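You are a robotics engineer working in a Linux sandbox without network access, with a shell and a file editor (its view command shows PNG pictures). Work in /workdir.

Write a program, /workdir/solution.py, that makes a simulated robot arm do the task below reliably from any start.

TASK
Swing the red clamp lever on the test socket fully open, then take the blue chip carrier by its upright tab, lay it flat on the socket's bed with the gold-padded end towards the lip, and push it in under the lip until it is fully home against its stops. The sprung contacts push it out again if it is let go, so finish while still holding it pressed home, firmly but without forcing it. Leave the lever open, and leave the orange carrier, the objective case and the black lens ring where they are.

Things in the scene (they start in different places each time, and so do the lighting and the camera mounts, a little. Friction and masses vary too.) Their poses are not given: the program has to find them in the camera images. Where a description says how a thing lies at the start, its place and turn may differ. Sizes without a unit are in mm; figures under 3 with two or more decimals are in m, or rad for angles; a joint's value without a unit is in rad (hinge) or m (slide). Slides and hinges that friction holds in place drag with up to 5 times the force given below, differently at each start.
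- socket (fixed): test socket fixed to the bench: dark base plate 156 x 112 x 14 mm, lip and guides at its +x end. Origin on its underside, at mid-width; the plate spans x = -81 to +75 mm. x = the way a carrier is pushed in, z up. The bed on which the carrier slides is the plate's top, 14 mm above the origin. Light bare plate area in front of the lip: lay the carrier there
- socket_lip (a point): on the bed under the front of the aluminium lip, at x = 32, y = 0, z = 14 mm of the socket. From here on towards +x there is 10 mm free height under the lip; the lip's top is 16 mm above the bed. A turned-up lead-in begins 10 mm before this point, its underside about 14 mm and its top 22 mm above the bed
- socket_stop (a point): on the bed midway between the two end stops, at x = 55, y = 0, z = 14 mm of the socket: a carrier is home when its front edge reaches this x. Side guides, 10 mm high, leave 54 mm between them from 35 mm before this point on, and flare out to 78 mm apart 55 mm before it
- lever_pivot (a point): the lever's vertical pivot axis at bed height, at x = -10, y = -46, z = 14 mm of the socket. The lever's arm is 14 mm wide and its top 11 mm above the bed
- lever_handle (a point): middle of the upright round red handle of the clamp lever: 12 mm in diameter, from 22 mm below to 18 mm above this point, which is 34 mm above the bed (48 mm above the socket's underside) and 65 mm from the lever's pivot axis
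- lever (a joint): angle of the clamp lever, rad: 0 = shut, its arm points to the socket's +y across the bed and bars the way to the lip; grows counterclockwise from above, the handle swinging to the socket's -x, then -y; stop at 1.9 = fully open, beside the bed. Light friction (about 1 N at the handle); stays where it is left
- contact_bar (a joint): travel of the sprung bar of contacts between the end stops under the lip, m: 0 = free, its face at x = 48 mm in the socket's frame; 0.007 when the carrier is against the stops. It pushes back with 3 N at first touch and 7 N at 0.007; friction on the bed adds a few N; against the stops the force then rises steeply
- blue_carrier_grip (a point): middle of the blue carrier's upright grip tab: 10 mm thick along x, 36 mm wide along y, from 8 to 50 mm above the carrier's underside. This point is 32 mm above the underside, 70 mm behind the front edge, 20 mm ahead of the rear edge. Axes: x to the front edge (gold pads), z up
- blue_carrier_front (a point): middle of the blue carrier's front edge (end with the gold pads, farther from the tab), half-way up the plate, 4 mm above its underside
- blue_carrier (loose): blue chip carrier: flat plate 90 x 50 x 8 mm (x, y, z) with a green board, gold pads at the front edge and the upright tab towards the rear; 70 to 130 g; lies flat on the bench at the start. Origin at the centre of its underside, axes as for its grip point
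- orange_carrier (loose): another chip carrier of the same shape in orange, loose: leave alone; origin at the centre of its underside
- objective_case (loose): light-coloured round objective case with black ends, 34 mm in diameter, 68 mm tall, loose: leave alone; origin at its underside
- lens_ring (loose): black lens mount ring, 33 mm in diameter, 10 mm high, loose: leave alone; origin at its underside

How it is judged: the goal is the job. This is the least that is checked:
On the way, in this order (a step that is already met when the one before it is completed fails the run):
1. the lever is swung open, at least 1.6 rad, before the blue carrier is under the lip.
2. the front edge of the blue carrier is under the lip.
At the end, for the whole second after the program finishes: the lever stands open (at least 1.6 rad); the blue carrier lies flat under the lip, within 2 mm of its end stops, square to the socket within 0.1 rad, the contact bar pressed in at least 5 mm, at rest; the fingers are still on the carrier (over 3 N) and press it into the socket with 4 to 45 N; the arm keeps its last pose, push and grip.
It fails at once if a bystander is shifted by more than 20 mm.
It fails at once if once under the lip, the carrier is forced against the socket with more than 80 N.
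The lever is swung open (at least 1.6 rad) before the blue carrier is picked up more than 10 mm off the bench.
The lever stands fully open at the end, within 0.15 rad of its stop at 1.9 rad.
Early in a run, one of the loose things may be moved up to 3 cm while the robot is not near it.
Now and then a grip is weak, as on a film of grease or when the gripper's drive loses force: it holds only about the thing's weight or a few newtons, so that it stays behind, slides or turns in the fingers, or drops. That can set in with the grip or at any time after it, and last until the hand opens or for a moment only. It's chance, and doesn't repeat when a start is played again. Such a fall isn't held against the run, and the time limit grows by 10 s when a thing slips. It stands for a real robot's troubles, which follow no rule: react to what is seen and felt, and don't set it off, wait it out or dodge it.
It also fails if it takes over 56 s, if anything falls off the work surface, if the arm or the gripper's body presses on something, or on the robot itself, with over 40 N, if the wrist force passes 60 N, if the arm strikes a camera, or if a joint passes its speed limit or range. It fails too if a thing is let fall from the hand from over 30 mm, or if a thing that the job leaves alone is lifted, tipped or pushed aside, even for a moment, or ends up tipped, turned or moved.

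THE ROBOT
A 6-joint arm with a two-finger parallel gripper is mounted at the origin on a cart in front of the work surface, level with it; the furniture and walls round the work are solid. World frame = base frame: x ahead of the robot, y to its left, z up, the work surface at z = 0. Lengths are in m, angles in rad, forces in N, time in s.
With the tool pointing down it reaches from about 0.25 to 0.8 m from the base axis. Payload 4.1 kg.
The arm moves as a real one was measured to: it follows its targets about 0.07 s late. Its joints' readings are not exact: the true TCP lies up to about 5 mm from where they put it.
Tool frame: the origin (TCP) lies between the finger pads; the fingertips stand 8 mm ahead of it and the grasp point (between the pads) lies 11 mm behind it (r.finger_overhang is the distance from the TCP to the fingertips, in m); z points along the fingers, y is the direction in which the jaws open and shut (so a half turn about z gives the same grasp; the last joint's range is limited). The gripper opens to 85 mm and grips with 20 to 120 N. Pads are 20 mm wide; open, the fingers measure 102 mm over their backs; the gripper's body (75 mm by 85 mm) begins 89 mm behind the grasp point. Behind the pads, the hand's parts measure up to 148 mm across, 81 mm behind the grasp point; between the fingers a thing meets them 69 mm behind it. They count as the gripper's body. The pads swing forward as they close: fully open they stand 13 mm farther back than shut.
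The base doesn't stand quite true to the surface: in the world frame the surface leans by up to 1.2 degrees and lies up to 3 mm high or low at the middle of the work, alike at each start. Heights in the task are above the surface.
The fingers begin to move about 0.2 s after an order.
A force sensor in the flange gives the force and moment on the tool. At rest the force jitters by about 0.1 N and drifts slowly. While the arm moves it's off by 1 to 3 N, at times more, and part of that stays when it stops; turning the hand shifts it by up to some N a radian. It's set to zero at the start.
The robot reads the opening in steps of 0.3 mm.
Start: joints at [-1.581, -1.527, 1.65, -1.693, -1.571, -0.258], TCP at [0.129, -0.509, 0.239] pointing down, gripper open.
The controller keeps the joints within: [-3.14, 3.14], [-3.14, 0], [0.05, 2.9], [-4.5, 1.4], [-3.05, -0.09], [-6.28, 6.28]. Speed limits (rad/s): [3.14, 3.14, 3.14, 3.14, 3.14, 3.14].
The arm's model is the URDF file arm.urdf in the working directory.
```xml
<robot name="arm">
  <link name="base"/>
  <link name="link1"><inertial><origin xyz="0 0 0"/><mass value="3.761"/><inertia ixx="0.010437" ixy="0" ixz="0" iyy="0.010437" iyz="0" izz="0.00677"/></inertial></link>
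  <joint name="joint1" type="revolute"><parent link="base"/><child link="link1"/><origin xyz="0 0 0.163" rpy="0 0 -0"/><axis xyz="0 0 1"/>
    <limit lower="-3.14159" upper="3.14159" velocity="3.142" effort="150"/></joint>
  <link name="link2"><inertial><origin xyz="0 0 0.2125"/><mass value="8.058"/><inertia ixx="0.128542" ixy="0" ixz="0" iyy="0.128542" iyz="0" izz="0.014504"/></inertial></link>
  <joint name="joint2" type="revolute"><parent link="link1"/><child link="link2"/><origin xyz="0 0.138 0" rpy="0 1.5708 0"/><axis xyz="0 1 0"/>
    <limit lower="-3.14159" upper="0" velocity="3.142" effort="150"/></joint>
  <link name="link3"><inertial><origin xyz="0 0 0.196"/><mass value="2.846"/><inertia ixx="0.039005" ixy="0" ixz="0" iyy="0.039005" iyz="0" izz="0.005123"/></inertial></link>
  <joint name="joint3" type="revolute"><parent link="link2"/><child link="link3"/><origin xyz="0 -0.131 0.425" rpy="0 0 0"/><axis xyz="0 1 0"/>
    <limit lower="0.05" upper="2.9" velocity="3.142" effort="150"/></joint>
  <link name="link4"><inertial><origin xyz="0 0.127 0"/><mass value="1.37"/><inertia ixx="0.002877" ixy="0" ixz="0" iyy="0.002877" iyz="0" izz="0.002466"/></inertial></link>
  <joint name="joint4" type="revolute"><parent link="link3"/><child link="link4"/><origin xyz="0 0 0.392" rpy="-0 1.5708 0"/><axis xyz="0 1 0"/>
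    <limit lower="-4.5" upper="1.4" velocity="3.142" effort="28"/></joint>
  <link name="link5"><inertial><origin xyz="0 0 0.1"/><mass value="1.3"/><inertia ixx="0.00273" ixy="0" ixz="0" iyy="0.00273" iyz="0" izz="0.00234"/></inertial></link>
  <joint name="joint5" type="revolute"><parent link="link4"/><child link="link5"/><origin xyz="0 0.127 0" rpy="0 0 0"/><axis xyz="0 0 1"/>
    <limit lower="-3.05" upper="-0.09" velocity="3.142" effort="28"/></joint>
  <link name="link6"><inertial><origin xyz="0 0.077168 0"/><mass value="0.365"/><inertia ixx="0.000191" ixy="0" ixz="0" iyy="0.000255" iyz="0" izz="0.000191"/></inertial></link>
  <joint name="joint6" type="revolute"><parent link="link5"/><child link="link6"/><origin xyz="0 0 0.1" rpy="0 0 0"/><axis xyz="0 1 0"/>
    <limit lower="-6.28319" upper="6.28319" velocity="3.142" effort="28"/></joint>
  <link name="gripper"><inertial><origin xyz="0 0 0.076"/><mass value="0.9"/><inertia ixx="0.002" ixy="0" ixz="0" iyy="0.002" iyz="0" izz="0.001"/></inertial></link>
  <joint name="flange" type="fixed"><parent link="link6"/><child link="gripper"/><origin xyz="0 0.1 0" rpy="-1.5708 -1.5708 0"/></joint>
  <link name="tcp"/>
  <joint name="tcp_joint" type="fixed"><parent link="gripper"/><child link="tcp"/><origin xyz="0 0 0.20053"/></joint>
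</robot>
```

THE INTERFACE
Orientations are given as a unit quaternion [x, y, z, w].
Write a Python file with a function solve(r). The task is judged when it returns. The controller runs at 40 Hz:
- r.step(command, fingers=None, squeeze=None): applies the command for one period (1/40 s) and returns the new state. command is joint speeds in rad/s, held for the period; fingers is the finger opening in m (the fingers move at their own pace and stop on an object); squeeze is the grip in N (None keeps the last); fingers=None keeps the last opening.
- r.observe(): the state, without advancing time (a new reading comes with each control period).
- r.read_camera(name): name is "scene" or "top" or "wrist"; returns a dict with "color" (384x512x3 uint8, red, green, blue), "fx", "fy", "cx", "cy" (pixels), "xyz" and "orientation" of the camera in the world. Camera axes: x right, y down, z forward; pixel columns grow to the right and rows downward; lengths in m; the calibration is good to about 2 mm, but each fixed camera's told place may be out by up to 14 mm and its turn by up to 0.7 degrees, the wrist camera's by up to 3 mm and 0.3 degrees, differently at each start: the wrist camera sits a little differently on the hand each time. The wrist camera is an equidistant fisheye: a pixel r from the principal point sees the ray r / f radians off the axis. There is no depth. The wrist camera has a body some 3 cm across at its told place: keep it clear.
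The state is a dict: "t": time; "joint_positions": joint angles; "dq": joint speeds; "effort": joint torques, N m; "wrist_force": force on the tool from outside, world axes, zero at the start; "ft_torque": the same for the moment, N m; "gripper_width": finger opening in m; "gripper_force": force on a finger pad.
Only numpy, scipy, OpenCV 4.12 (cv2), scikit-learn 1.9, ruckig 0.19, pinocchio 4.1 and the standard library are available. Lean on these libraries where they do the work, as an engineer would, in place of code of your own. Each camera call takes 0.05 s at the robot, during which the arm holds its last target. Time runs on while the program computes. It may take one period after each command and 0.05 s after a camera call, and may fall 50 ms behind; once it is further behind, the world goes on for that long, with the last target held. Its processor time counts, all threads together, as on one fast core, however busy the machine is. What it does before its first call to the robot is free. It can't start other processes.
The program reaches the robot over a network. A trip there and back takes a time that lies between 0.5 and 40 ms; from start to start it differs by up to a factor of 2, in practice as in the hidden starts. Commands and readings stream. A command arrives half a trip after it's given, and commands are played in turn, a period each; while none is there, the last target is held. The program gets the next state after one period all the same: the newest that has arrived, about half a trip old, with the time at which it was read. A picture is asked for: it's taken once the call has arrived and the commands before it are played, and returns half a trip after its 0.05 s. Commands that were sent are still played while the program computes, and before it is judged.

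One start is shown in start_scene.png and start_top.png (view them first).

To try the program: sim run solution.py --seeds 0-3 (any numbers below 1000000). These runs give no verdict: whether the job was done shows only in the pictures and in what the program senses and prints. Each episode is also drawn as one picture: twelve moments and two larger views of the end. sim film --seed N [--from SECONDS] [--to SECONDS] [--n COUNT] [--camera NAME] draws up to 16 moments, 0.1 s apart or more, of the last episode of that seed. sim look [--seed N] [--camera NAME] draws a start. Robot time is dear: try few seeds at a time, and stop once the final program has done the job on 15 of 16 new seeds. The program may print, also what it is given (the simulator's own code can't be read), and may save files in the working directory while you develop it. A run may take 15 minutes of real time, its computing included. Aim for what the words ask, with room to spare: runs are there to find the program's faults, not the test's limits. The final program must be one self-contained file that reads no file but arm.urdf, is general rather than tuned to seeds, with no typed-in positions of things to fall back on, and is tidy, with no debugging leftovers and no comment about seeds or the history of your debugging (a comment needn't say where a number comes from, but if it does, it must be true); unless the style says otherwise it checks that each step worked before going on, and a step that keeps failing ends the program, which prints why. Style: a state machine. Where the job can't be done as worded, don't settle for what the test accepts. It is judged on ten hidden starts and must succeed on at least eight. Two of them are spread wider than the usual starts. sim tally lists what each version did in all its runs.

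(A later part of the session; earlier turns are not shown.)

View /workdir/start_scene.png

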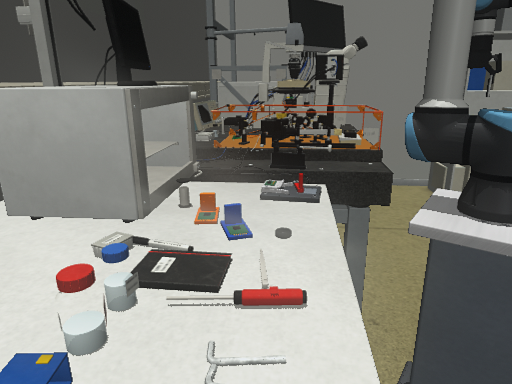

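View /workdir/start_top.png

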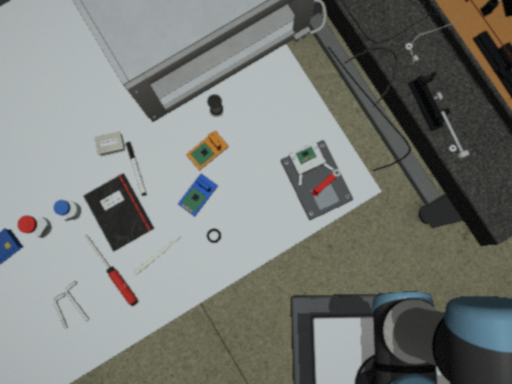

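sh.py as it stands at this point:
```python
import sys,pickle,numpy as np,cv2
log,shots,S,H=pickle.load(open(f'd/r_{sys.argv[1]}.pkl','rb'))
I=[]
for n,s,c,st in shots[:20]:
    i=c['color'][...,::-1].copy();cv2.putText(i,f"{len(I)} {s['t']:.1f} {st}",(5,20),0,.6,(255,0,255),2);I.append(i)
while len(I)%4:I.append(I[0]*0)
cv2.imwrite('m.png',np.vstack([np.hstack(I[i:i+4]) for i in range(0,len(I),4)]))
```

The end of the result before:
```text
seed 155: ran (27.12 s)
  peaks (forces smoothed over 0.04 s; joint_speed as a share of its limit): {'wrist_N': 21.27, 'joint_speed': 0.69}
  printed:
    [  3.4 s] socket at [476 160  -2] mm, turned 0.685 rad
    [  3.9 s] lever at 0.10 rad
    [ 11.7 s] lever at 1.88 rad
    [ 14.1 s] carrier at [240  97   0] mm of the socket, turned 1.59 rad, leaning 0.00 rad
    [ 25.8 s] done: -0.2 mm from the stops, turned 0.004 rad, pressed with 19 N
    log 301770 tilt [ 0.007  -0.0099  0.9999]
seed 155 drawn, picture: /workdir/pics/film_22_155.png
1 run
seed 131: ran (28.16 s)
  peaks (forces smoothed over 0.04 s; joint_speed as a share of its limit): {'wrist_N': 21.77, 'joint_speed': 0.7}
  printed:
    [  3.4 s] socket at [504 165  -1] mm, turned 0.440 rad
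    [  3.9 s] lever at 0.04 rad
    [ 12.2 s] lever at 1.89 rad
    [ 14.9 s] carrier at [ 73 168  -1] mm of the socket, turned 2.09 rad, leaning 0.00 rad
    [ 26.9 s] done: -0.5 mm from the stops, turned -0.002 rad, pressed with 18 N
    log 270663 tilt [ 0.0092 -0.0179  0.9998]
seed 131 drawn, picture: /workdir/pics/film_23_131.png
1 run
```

```bash
cd /workdir; sim film --seed 155 --from 13 --to 20 --n 8 --camera scene; python sh.py 301770; cat solution.py | sed -n 425,620p
```

View /workdir/m.png

View /workdir/pics/film_22_155.png

```text
picture: /workdir/pics/part_1_155.png

    def set_fingers(self, width, squeeze=None, wait=True):
        self.step(self.target, fingers=width, squeeze=squeeze)
        if wait:
            self.wait(0.3)
            for _ in range(20):
                before = self.width
                self.wait(0.1)
                if abs(self.width - before) < 0.4 * MM:
                    break

    def follow(self, path, duration, limit=COLLISION, stop=None):
        """Follow path(0..1). Returns False if it ends early, on a force above `limit` or on stop()."""
        start_force = self.force
        for u in ease(duration):
            self.step_to(path(u))
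            if np.linalg.norm(self.force - start_force) > limit or (stop and stop()):
                return False
        return True

    def move(self, goal, speed=0.25, **guards):
        """Move in a straight line, turning the way that keeps the last joint within its range."""
        start = self.pose
        turn = goal * start.inverse()
        spin = yaw_of(turn)
        if abs(self.target[5] - spin) > 5.4:
            spin -= 2 * np.pi * np.sign(spin)
        lean = pin.log3(turn.rotation @ pin.exp3(-spin * UP))
        shift = goal.translation - start.translation
        duration = 0.25 + max(np.linalg.norm(shift) / speed, abs(spin) / 1.3, np.linalg.norm(lean) / 0.8)
        return self.follow(lambda u: pin.SE3(pin.exp3(u * lean) @ pin.exp3(u * spin * UP) @ start.rotation,
                                             start.translation + u * shift), duration, **guards)

    def creep(self, velocity, distance, stop):
        """Move slowly until stop(); returns False if the distance runs out first."""
        start = self.pose
        for i in range(int(distance / np.linalg.norm(velocity) / DT)):
            self.step_to(frame(velocity * DT * (i + 1)) * start)
            if stop():
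                return True
        return False

    def swing_to(self, goal):
        """Turn about the base to a far pose, drawn in and raised on the way."""
        start = self.pose
        ends = np.array([start.translation, goal.translation])
        bearings = np.arctan2(ends[:, 1], ends[:, 0])
        radii = np.hypot(ends[:, 0], ends[:, 1])
        sweep = bearings[1] - bearings[0]
        spin = sweep + yaw_of(frame(yaw=-sweep) * goal * start.inverse())

        def path(u):
            arch = 4 * u * (1 - u)
            bearing = bearings[0] + u * sweep
            radius = radii[0] + u * (radii[1] - radii[0]) - 0.13 * arch
            height = ends[0, 2] + u * (ends[1, 2] - ends[0, 2]) + 0.14 * arch
            return pin.SE3(pin.exp3(u * spin * UP) @ start.rotation,
                           np.array([radius * np.cos(bearing), radius * np.sin(bearing), height]))

        return self.follow(path, 0.6 + max(abs(sweep) / 0.85, abs(spin - sweep) / 1.2))

    def look(self):
        """Come to rest and take a wrist picture."""
        self.wait(0.15)
        half = self.width / MM / 2
        pads = [box_mm((-14, 14), y, (-45, 11)) for y in ((half - 3, half + 11), (-half - 11, 3 - half))]
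        hand = box_mm((-24, 24), (-80, 80), (-200, -45))
        return View(self.robot.read_camera("wrist"), True, [(self.pose, box) for box in (*pads, hand)])


# --------------------------------------------------------------------------- the job

class Job:
    """The state machine. Each state does one step, checks it and returns the next state."""

    def __init__(self, robot):
        self.robot = robot
        self.arm = Arm(robot)
        self.socket = None
        self.carrier = None     # where it was last seen or let go
        self.in_hand = None     # the carrier in the tool's frame while it is gripped
        self.support = None     # lowest and highest that the ground under the gripped carrier may be
        self.lever = None

    def run(self):
        state, faults = self.survey, {}
        while state:
            name = state.__name__
            try:
                state = state()
            except Fault as fault:
                faults[name] = faults.get(name, 0) + 1
                self.say(f"{name} failed: {fault}")
                if fault.retry is None or faults[name] >= MAX_FAULTS:
                    self.say("giving up")
                    return
                state = fault.retry

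    def say(self, text):
        print(f"[{self.arm.state['t']:5.1f} s] {text}")

    # ---- helpers

    def height_of(self, pose):
        """Height above the bench, whose plane is the socket's underside."""
        return self.socket.actInv(pose.translation)[2]

    def at_height(self, pose, height):
        return raised(pose, height - self.height_of(pose))

    def corners(self, carrier):
        """The corners of the carrier's underside in the socket's frame."""
        return apply(self.socket.actInv(carrier), PLATE_CORNERS)

    def levelled(self, pose, height):
        local = self.socket.actInv(pose)
        return self.socket * frame([*local.translation[:2], height], yaw_of(local))

    def travel(self, goal):
        """Move the empty hand, rising clear of everything first."""
        if self.height_of(self.arm.pose) < LOOK_HEIGHT - 0.025:
            self.arm.move(self.at_height(self.arm.pose, LOOK_HEIGHT - 0.02), speed=0.2)
        if not self.arm.move(goal):
            self.arm.move(raised(self.arm.pose, 0.02))
            raise Fault("the arm ran into something")

    def socket_viewpoint(self):
        return self.socket * frame([-0.005, -0.04, LOOK_HEIGHT]) * HAND_DOWN

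    def carrier_at(self, front_x):
        """The carrier flat on the bed and in line with the guides."""
        return self.socket * frame([front_x - FRONT_X, 0, BED])

    def on_bed(self, carrier):
        """Whether the carrier lies so that it can be slid into the guides."""
        local = self.socket.actInv(carrier)
        front = local.act(np.array([FRONT_X, 0, 0]))
        return (tilt_of(local) < 0.07 and abs(local.translation[2] - BED) < 4 * MM
                and abs(yaw_of(local)) < 0.2 and abs(front[1]) < 8 * MM and -0.015 < front[0] < 0.06)

    def front_x(self):
        """How far the gripped carrier's front edge has come along the socket."""
        return self.socket.actInv(self.arm.pose * self.in_hand).act(np.array([FRONT_X, 0, 0]))[0]

    def gripped_firmly(self):
        return (EMPTY < self.arm.width < TAB_THICKNESS + 2 * MM
                and self.arm.state["gripper_force"] > 0.5 * SQUEEZE)

    def see_gripped(self):
        """The gripped carrier's pose, or None. One picture can't tell its lean, so that is kept."""
        view = self.arm.look()
        view.blinds.append((self.socket, LIP))
        pose, agreement = CARRIER.fit([view], self.arm.pose * self.in_hand,
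                                      [5 * MM, 5 * MM, 2 * MM, 1e-4, 1e-4, 0.02])
        return pose if agreement > 0.55 else None

    def check_hold(self, retry):
        """Raise a fault unless the carrier still sits in the fingers as it was gripped."""
        seen = self.see_gripped() if self.gripped_firmly() else None
        if seen is None or not self.gripped_firmly():
            raise Fault("the grip has given way", retry)
        shift = self.in_hand.actInv(self.arm.pose.actInv(seen)).translation
        if np.any(np.abs(shift) > np.array([4, 2, 4]) * MM):
            raise Fault(f"the carrier has slipped by {np.linalg.norm(shift) / MM:.0f} mm", retry)
        return seen

    def see_carrier(self, views, guesses):
        """The best fit from any of the guesses, or None. It may lean on something after a fall."""
        for leans in ([(0, 0)], [(0.35, 0), (-0.35, 0), (0, 0.35), (0, -0.35)]):
            fits = []
            for guess, (roll, pitch) in itertools.product(guesses, leans):
                board = frame(CARRIER.board_centre)
                lean = board * pin.SE3(pin.exp3(np.array([roll, pitch, 0.0])), np.zeros(3)) * board.inverse()
                pose, _ = CARRIER.fit(views, guess * lean, [0.02, 0.02, 0.01, 0.1, 0.1, 0.3], (12, 8, 6))
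                fits.append(CARRIER.fit(views, pose, [0.02, 0.02, 0.02, 0.2, 0.2, 0.3], (6, 4, 3, 2)))
            pose, agreement = max(fits, key=lambda fit: fit[1], default=(None, 0))
            if agreement > 0.65:
                return pose
        return None

    def lying_flat(self, views, carrier):
        """The carrier's pose refitted flat on the bench or on the bed; None if it lies otherwise."""
        for height in (0, BED):
            if tilt_of(self.socket.actInv(carrier)) < 0.09 and abs(self.height_of(carrier) - height) < 6 * MM:
                return CARRIER.fit(views, self.levelled(carrier, height),
                                   [0.01, 0.01, 0.3 * MM, 1e-4, 1e-4, 0.1], (4, 3, 2))[0]
        return None

    # ---- states

    def survey(self):
        """Find the socket and the carrier roughly from above, and go to the socket."""
        view = View(self.robot.read_camera("top"), False)
        sockets = SOCKET.candidates(view, socket_score, 0)
        carriers = CARRIER.candidates(view, carrier_score, 0)
        if not sockets or not carriers:
```

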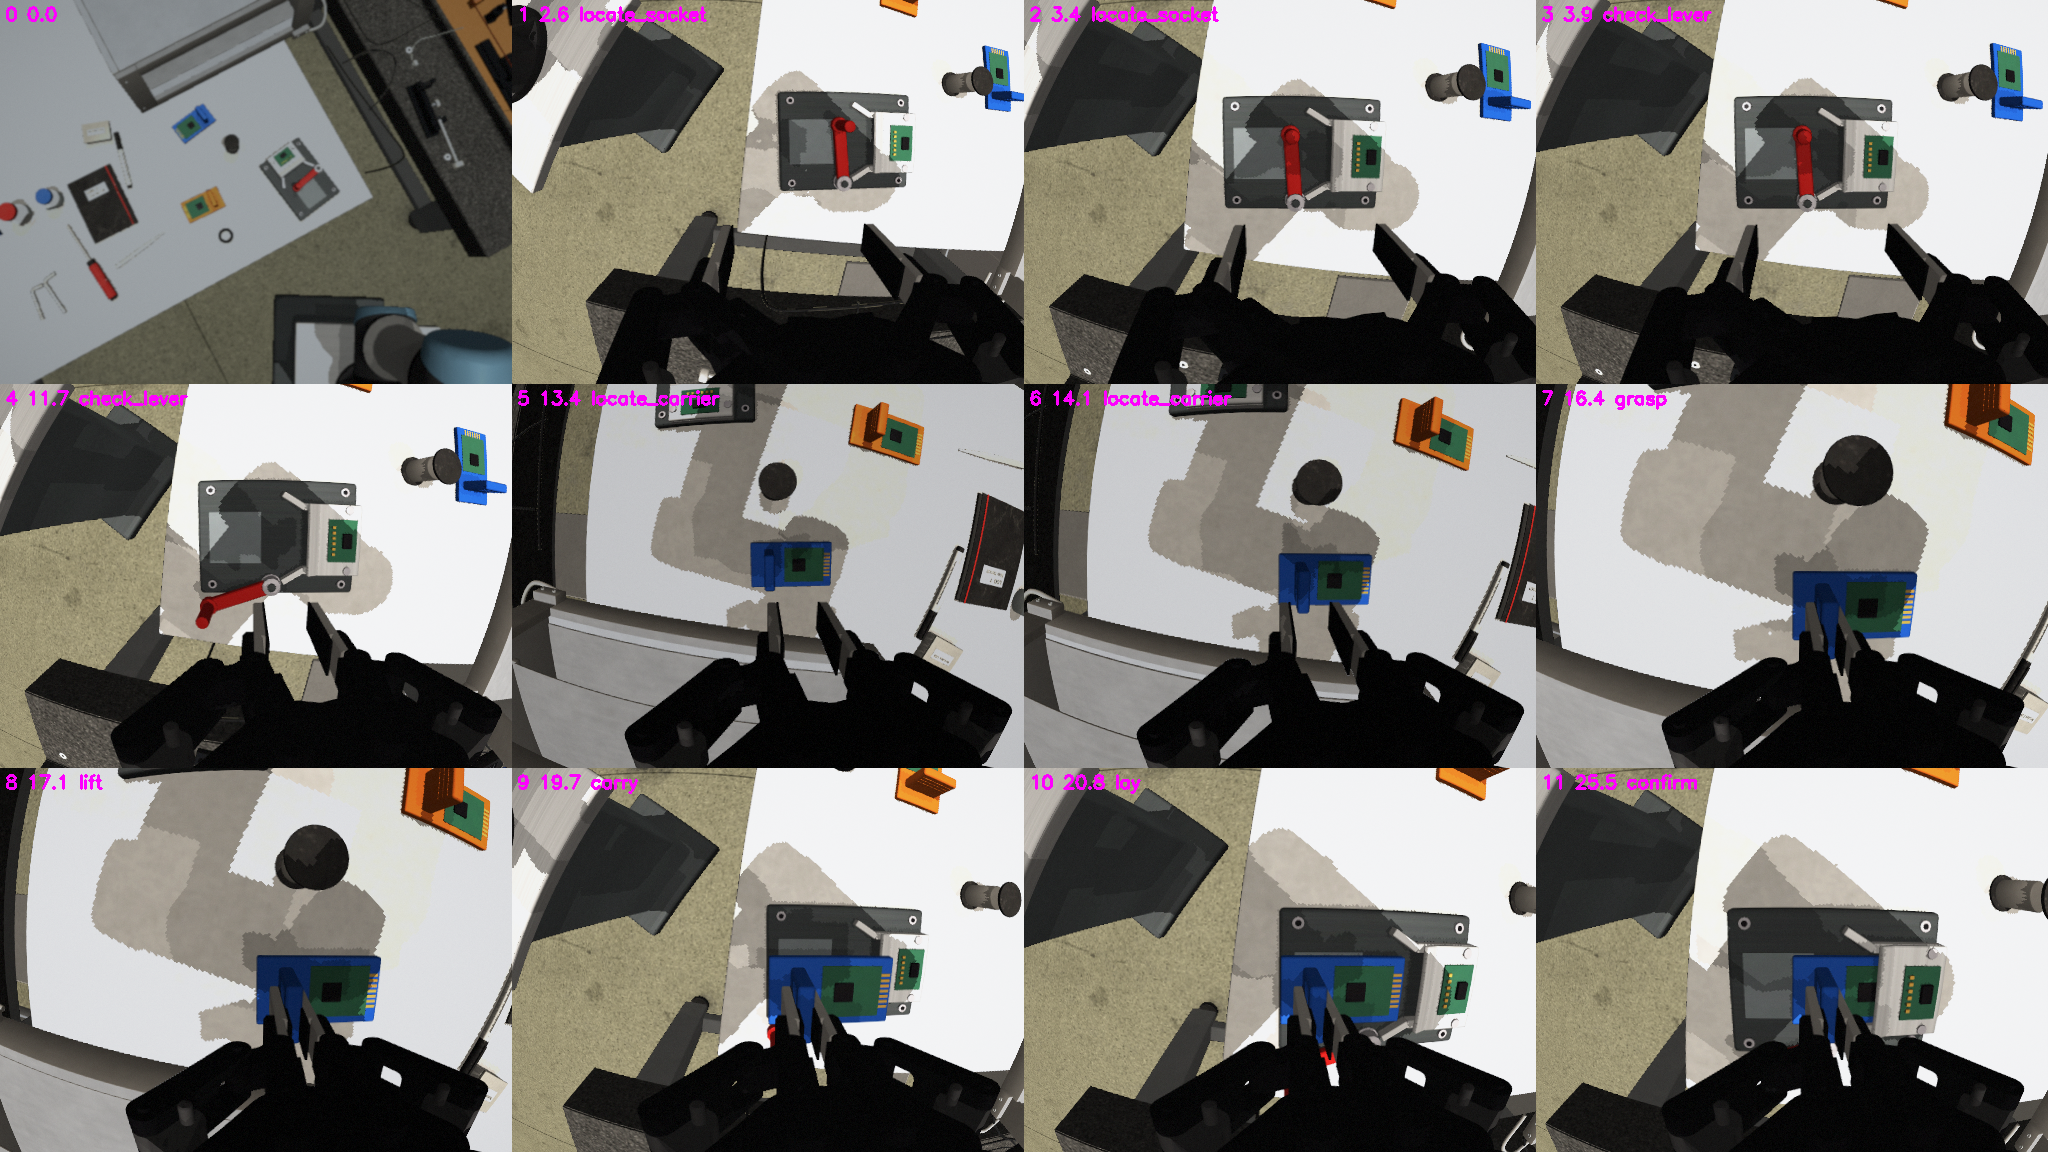

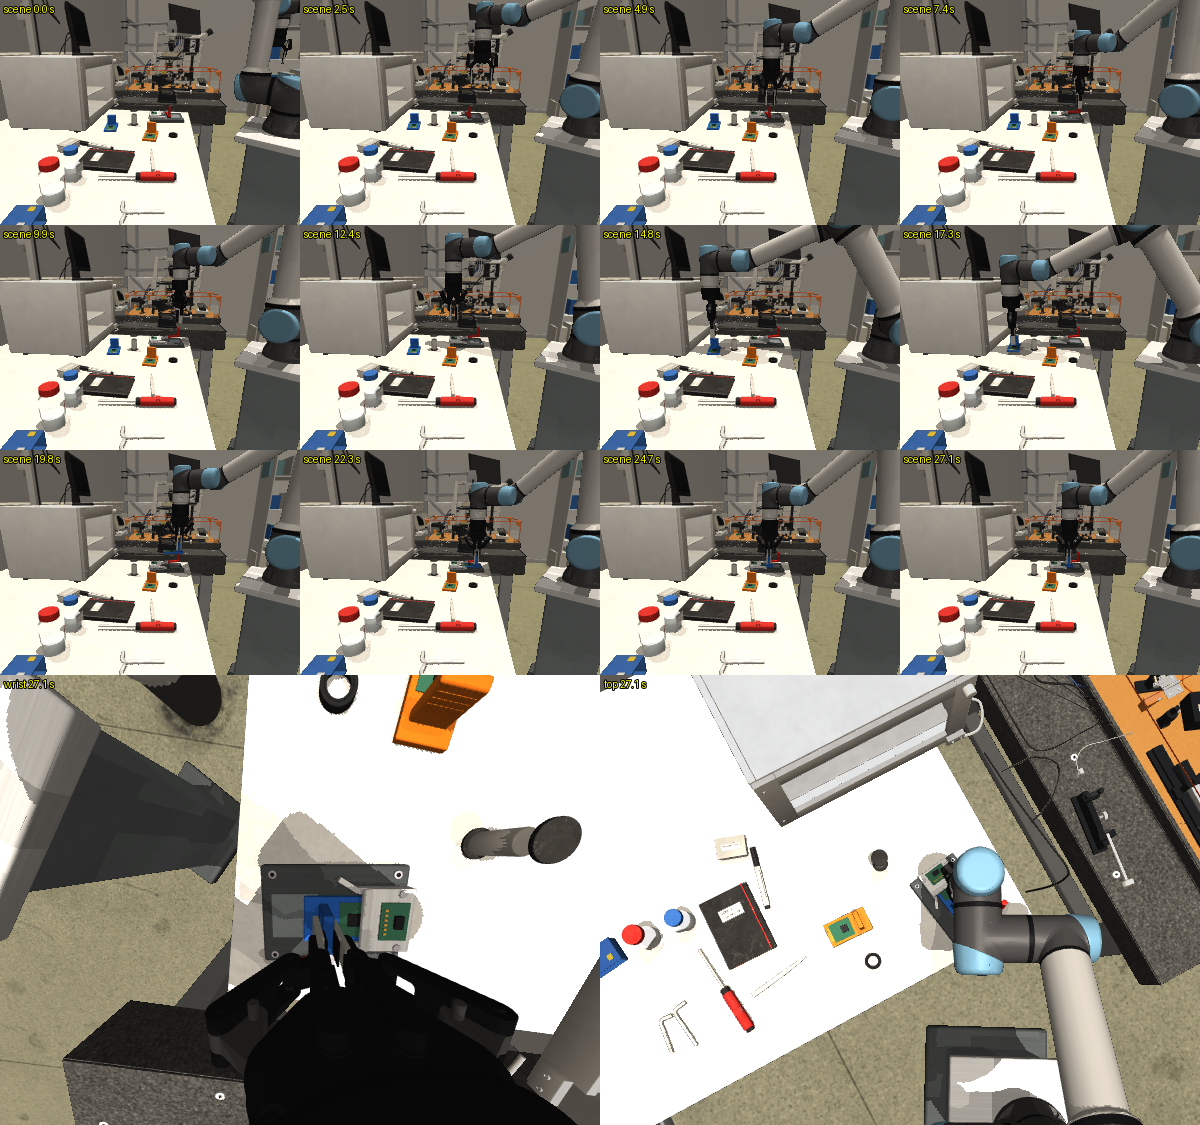

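```bash
cd /workdir; python - <<'E'
import re,collections
s=open('solution.py').read()
c=collections.Counter(re.findall(r'[A-Za-z_]\w+',s))
print([n for n in re.findall(r'(?m)^\s*(?:def |class )?([A-Za-z_]\w+)(?: =|\()',s) if c[n]==1], max(map(len,s.splitlines())))
E
sim run solution.py --seeds 2000-2007
```

```text
['super', 'print'] 123
seed 2000: ran (27.4 s)
  peaks (forces smoothed over 0.04 s; joint_speed as a share of its limit): {'wrist_N': 21.25, 'joint_speed': 0.69}
  printed:
    [  3.5 s] socket at [481 226   2] mm, turned 0.616 rad
    [  4.0 s] lever at 0.23 rad
    [ 11.9 s] lever at 1.88 rad
    [ 14.5 s] carrier at [105 178   0] mm of the socket, turned 1.86 rad, leaning 0.00 rad
    [ 26.1 s] done: -0.0 mm from the stops, turned -0.002 rad, pressed with 19 N
seed 2001: ran (26.33 s)
  peaks (forces smoothed over 0.04 s; joint_speed as a share of its limit): {'wrist_N': 20.85, 'joint_speed': 0.69}
  printed:
    [  3.4 s] socket at [584 194   0] mm, turned 0.842 rad
    [  3.9 s] lever at 0.16 rad
    [ 11.6 s] lever at 1.88 rad
    [ 13.7 s] carrier at [ 53 202   1] mm of the socket, turned 0.90 rad, leaning 0.00 rad
    [ 25.0 s] done: -0.3 mm from the stops, turned 0.005 rad, pressed with 19 N
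seed 2002: ran (28.31 s)
  peaks (forces smoothed over 0.04 s; joint_speed as a share of its limit): {'wrist_N': 21.95, 'joint_speed': 0.68}
  printed:
    [  3.5 s] socket at [596 231   0] mm, turned 0.438 rad
    [  4.0 s] lever at 0.25 rad
    [ 12.0 s] lever at 1.88 rad
    [ 15.0 s] carrier at [ 29 245  -1] mm of the socket, turned 2.43 rad, leaning 0.00 rad
    [ 27.0 s] done: -0.0 mm from the stops, turned 0.003 rad, pressed with 19 N
seed 2003: ran (26.22 s)
  peaks (forces smoothed over 0.04 s; joint_speed as a share of its limit): {'wrist_N': 21.0, 'joint_speed': 0.68}
  printed:
    [  3.6 s] socket at [603 295  -2] mm, turned 0.862 rad
    [  4.1 s] lever at 0.35 rad
    [ 11.7 s] lever at 1.88 rad
    [ 13.8 s] carrier at [-113  124    0] mm of the socket, turned 1.15 rad, leaning 0.00 rad
    [ 24.9 s] done: -0.3 mm from the stops, turned 0.004 rad, pressed with 19 N
seed 2004: ran (27.14 s)
  peaks (forces smoothed over 0.04 s; joint_speed as a share of its limit): {'wrist_N': 20.65, 'joint_speed': 0.68}
  printed:
    [  3.5 s] socket at [579 264  -1] mm, turned 0.698 rad
    [  4.0 s] lever at 0.20 rad
    [ 12.0 s] lever at 1.88 rad
    [ 14.4 s] carrier at [-66 155   0] mm of the socket, turned 1.59 rad, leaning 0.00 rad
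    [ 25.8 s] done: -0.4 mm from the stops, turned -0.000 rad, pressed with 19 N
seed 2005: ran (27.72 s)
  peaks (forces smoothed over 0.04 s; joint_speed as a share of its limit): {'wrist_N': 21.53, 'joint_speed': 0.7}
  printed:
    [  3.3 s] socket at [479 123   0] mm, turned 0.561 rad
    [  3.8 s] lever at 0.29 rad
    [ 11.6 s] lever at 1.88 rad
    [ 14.5 s] carrier at [149 183   0] mm of the socket, turned 2.37 rad, leaning 0.00 rad
    [ 26.4 s] done: -0.0 mm from the stops, turned 0.001 rad, pressed with 19 N
seed 2006: ran (28.32 s)
  peaks (forces smoothed over 0.04 s; joint_speed as a share of its limit): {'wrist_N': 21.07, 'joint_speed': 0.68}
  printed:
    [  3.4 s] socket at [604 235   0] mm, turned 0.544 rad
    [  3.9 s] lever at 0.11 rad
    [ 11.8 s] lever at 1.88 rad
    [ 14.9 s] carrier at [ 32 121   0] mm of the socket, turned 2.52 rad, leaning 0.00 rad
    [ 27.0 s] done: -0.4 mm from the stops, turned 0.000 rad, pressed with 19 N
seed 2007: ran (26.67 s)
  peaks (forces smoothed over 0.04 s; joint_speed as a share of its limit): {'wrist_N': 20.92, 'joint_speed': 0.69}
  printed:
    [  3.3 s] socket at [522 127  -2] mm, turned 0.485 rad
    [  3.8 s] lever at 0.11 rad
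    [ 11.6 s] lever at 1.88 rad
    [ 14.0 s] carrier at [ 44 225   0] mm of the socket, turned 1.61 rad, leaning 0.00 rad
    [ 25.4 s] done: 0.1 mm from the stops, turned 0.003 rad, pressed with 19 N
seed 2000 drawn, picture: /workdir/pics/film_31_2000.png
seed 2001 drawn, picture: /workdir/pics/film_31_2001.png
seed 2002 drawn, picture: /workdir/pics/film_31_2002.png
seed 2003 drawn, picture: /workdir/pics/film_31_2003.png
seed 2004 drawn, picture: /workdir/pics/film_31_2004.png
seed 2005 drawn, picture: /workdir/pics/film_31_2005.png
seed 2006 drawn, picture: /workdir/pics/film_31_2006.png
seed 2007 drawn, picture: /workdir/pics/film_31_2007.png
8 run
```

```bash
cd /workdir; sim run solution.py --seeds 2008-2015 | grep -v -e "socket at" -e drawn; sim tally
for s in $(seq 2000 2015); do f=$(sim film --seed $s --from 0 --to 28 --n 8 --camera top | awk '{print $2}'); mv $f L/f$s.png; done; python -c "
import cv2;print(cv2.imread('L/f2000.png').shape)"
```

View /workdir/L/f2000.png

```text
seed 2008: ran (26.71 s)
  peaks (forces smoothed over 0.04 s; joint_speed as a share of its limit): {'wrist_N': 21.05, 'joint_speed': 0.68}
  printed:
    [  4.0 s] lever at 0.21 rad
    [ 11.6 s] lever at 1.88 rad
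    [ 14.1 s] carrier at [-58 184   0] mm of the socket, turned 1.69 rad, leaning 0.00 rad
    [ 25.4 s] done: 0.2 mm from the stops, turned 0.002 rad, pressed with 19 N
seed 2009: ran (29.82 s)
  peaks (forces smoothed over 0.04 s; joint_speed as a share of its limit): {'wrist_N': 21.08, 'joint_speed': 0.69}
  printed:
    [  4.0 s] lever at 0.31 rad
    [ 11.5 s] lever at 1.88 rad
    [ 14.3 s] carrier at [-93 140   0] mm of the socket, turned 2.12 rad, leaning 0.00 rad
    [ 16.7 s] lift failed: the grip has given way or the carrier is caught
    [ 28.5 s] done: 0.1 mm from the stops, turned 0.003 rad, pressed with 19 N
seed 2010: ran (27.16 s)
  peaks (forces smoothed over 0.04 s; joint_speed as a share of its limit): {'wrist_N': 21.19, 'joint_speed': 0.68}
  printed:
    [  4.1 s] lever at 0.31 rad
    [ 11.9 s] lever at 1.89 rad
    [ 14.3 s] carrier at [  2 227  -1] mm of the socket, turned 1.66 rad, leaning 0.00 rad
    [ 25.9 s] done: -0.4 mm from the stops, turned 0.004 rad, pressed with 19 N
seed 2011: ran (27.31 s)
  peaks (forces smoothed over 0.04 s; joint_speed as a share of its limit): {'wrist_N': 21.05, 'joint_speed': 0.69}
  printed:
    [  4.1 s] lever at 0.23 rad
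    [ 12.1 s] lever at 1.89 rad
    [ 14.5 s] carrier at [-39 166   0] mm of the socket, turned 1.58 rad, leaning 0.00 rad
    [ 26.0 s] done: -0.2 mm from the stops, turned 0.002 rad, pressed with 19 N
seed 2012: ran (27.61 s)
  peaks (forces smoothed over 0.04 s; joint_speed as a share of its limit): {'wrist_N': 21.1, 'joint_speed': 0.69}
  printed:
    [  4.1 s] lever at 0.30 rad
    [ 11.8 s] lever at 1.88 rad
    [ 14.6 s] carrier at [148 157   0] mm of the socket, turned 2.04 rad, leaning 0.00 rad
    [ 26.3 s] done: -0.5 mm from the stops, turned 0.006 rad, pressed with 19 N
seed 2013: ran (29.77 s)
  peaks (forces smoothed over 0.04 s; joint_speed as a share of its limit): {'wrist_N': 21.1, 'joint_speed': 0.69}
  printed:
    [  4.0 s] lever at 0.30 rad
    [ 11.8 s] lever at 1.88 rad
    [ 14.4 s] carrier at [-109  255    0] mm of the socket, turned 1.80 rad, leaning 0.00 rad
    [ 16.8 s] lift failed: the grip has given way or the carrier is caught
    [ 28.5 s] done: 0.1 mm from the stops, turned 0.000 rad, pressed with 19 N
seed 2014: ran (27.32 s)
  peaks (forces smoothed over 0.04 s; joint_speed as a share of its limit): {'wrist_N': 20.54, 'joint_speed': 0.69}
  printed:
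    [  4.0 s] lever at 0.28 rad
    [ 11.7 s] lever at 1.88 rad
    [ 14.4 s] carrier at [ 26 207   0] mm of the socket, turned 1.94 rad, leaning 0.00 rad
    [ 26.0 s] done: -0.1 mm from the stops, turned -0.002 rad, pressed with 19 N
seed 2015: ran (27.02 s)
  peaks (forces smoothed over 0.04 s; joint_speed as a share of its limit): {'wrist_N': 20.7, 'joint_speed': 0.7}
  printed:
    [  3.9 s] lever at 0.06 rad
    [ 11.8 s] lever at 1.89 rad
    [ 14.2 s] carrier at [149  68   0] mm of the socket, turned 1.57 rad, leaning 0.00 rad
    [ 25.7 s] done: -0.6 mm from the stops, turned 0.003 rad, pressed with 19 N
8 run
version 1, p0.py: 1 runs, on seeds 1; peak wrist force 0 N, highest fall 0 mm, largest shift of a thing to be left alone 0 mm
version 2, p1.py: 2 runs, on seeds 1-2; peak wrist force 1 N, highest fall 0 mm, largest shift of a thing to be left alone 0 mm
version 3, dev.py: 2 runs, on seeds 1-2; peak wrist force 17 N, highest fall 0 mm, largest shift of a thing to be left alone 0 mm
version 4, dev.py: 4 runs, on seeds 3-6; peak wrist force 32 N, highest fall 0 mm, largest shift of a thing to be left alone 0 mm
version 5, dev.py: 4 runs, on seeds 2-5; peak wrist force 22 N, highest fall 0 mm, largest shift of a thing to be left alone 0 mm
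version 6, dev.py: 4 runs, on seeds 116-119; peak wrist force 21 N, highest fall 51 mm, largest shift of a thing to be left alone 0 mm
version 7, dev.py: 4 runs, on seeds 126-129; peak wrist force 22 N, highest fall 41 mm, largest shift of a thing to be left alone 0 mm
version 8, dev2.py: 2 runs, on seeds 131,155; peak wrist force 22 N, highest fall 0 mm, largest shift of a thing to be left alone 0 mm
version 9, solution.py as it stands: 16 runs, on seeds 2000-2015; peak wrist force 22 N, highest fall 0 mm, largest shift of a thing to be left alone 0 mm
(900, 1200, 3)
```

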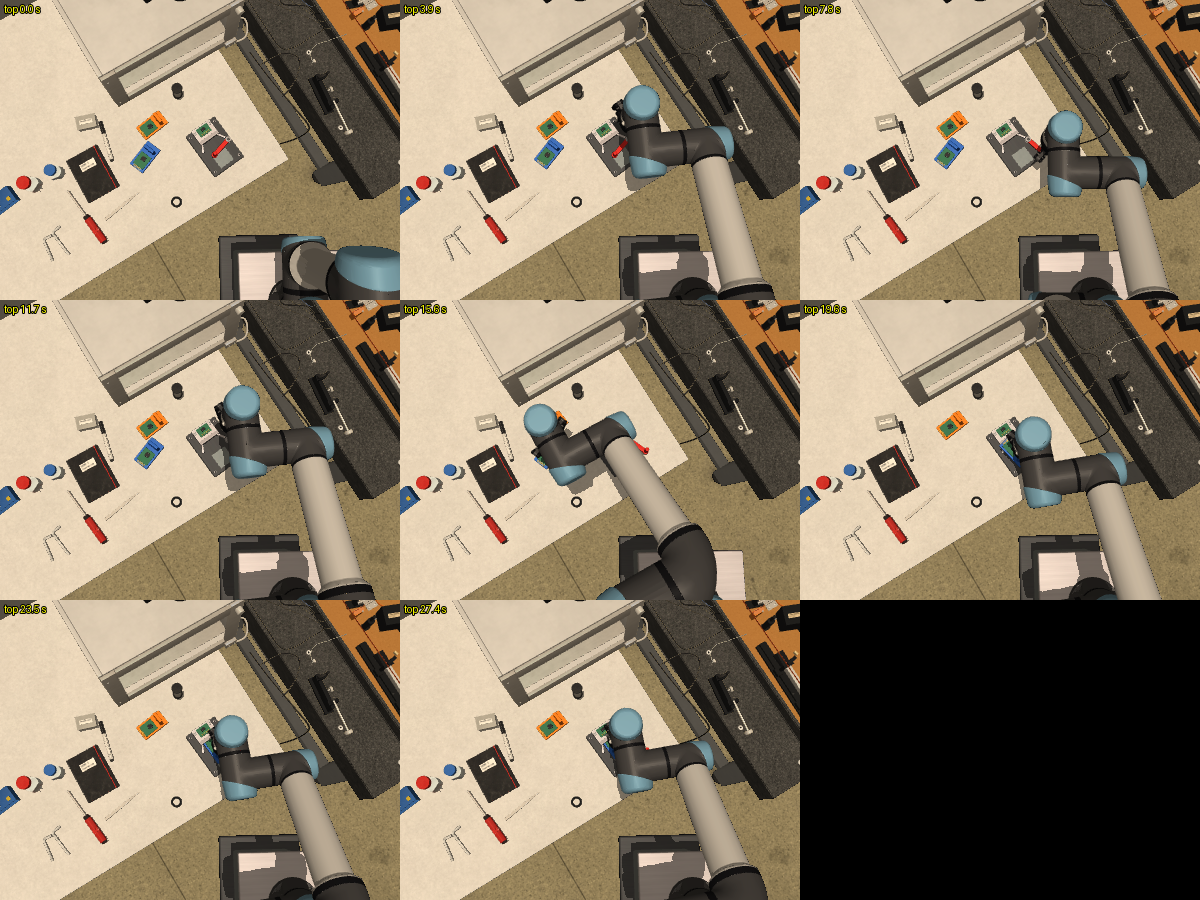

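```bash
cd /workdir; python -c "
import cv2,glob,numpy as np
I=[cv2.resize(cv2.imread(sorted(glob.glob(f'pics/film_*_{s}.png'))[-1])[840:1020,220:460],None,fx=2,fy=2) for s in range(2000,2016)]
cv2.imwrite('m.png',np.vstack([np.hstack(I[i:i+4]) for i in range(0,16,4)]))"; grep -n -i -e dbg -e seed -e todo -e pickle solution.py; mkdir -p dev_files; mv ba.py dev.py dev2.py lg.py m1.py m2.py p0.py p1.py sh.py t?.py tail*.py d L dev_files/; ls
```

View /workdir/m.png

```text
arm.urdf
dev_files
m.png
pics
solution.py
start_scene.png
start_top.png
```

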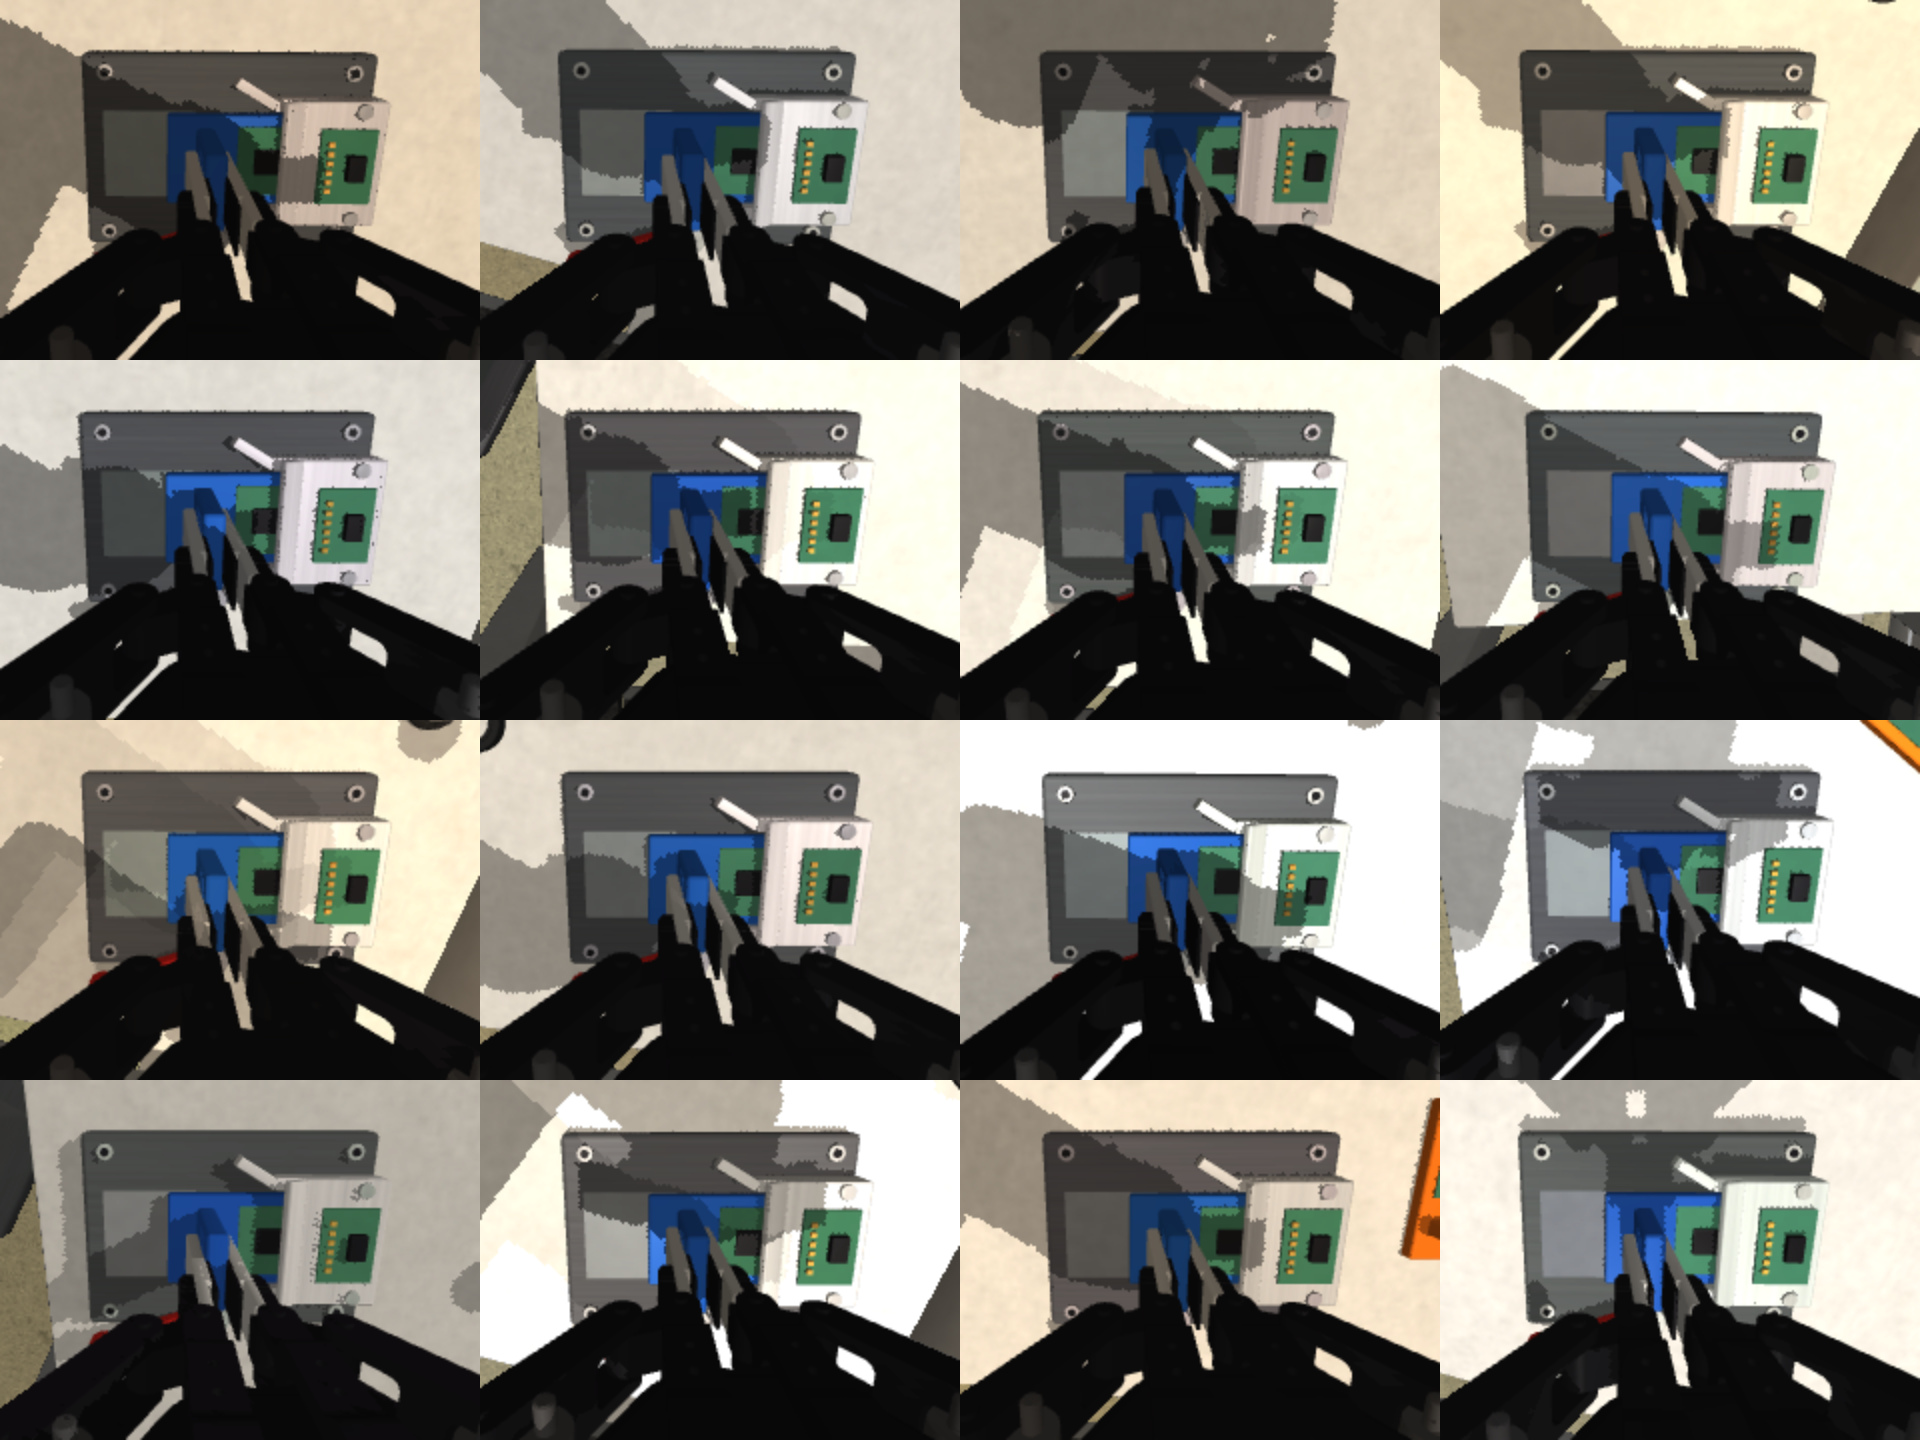

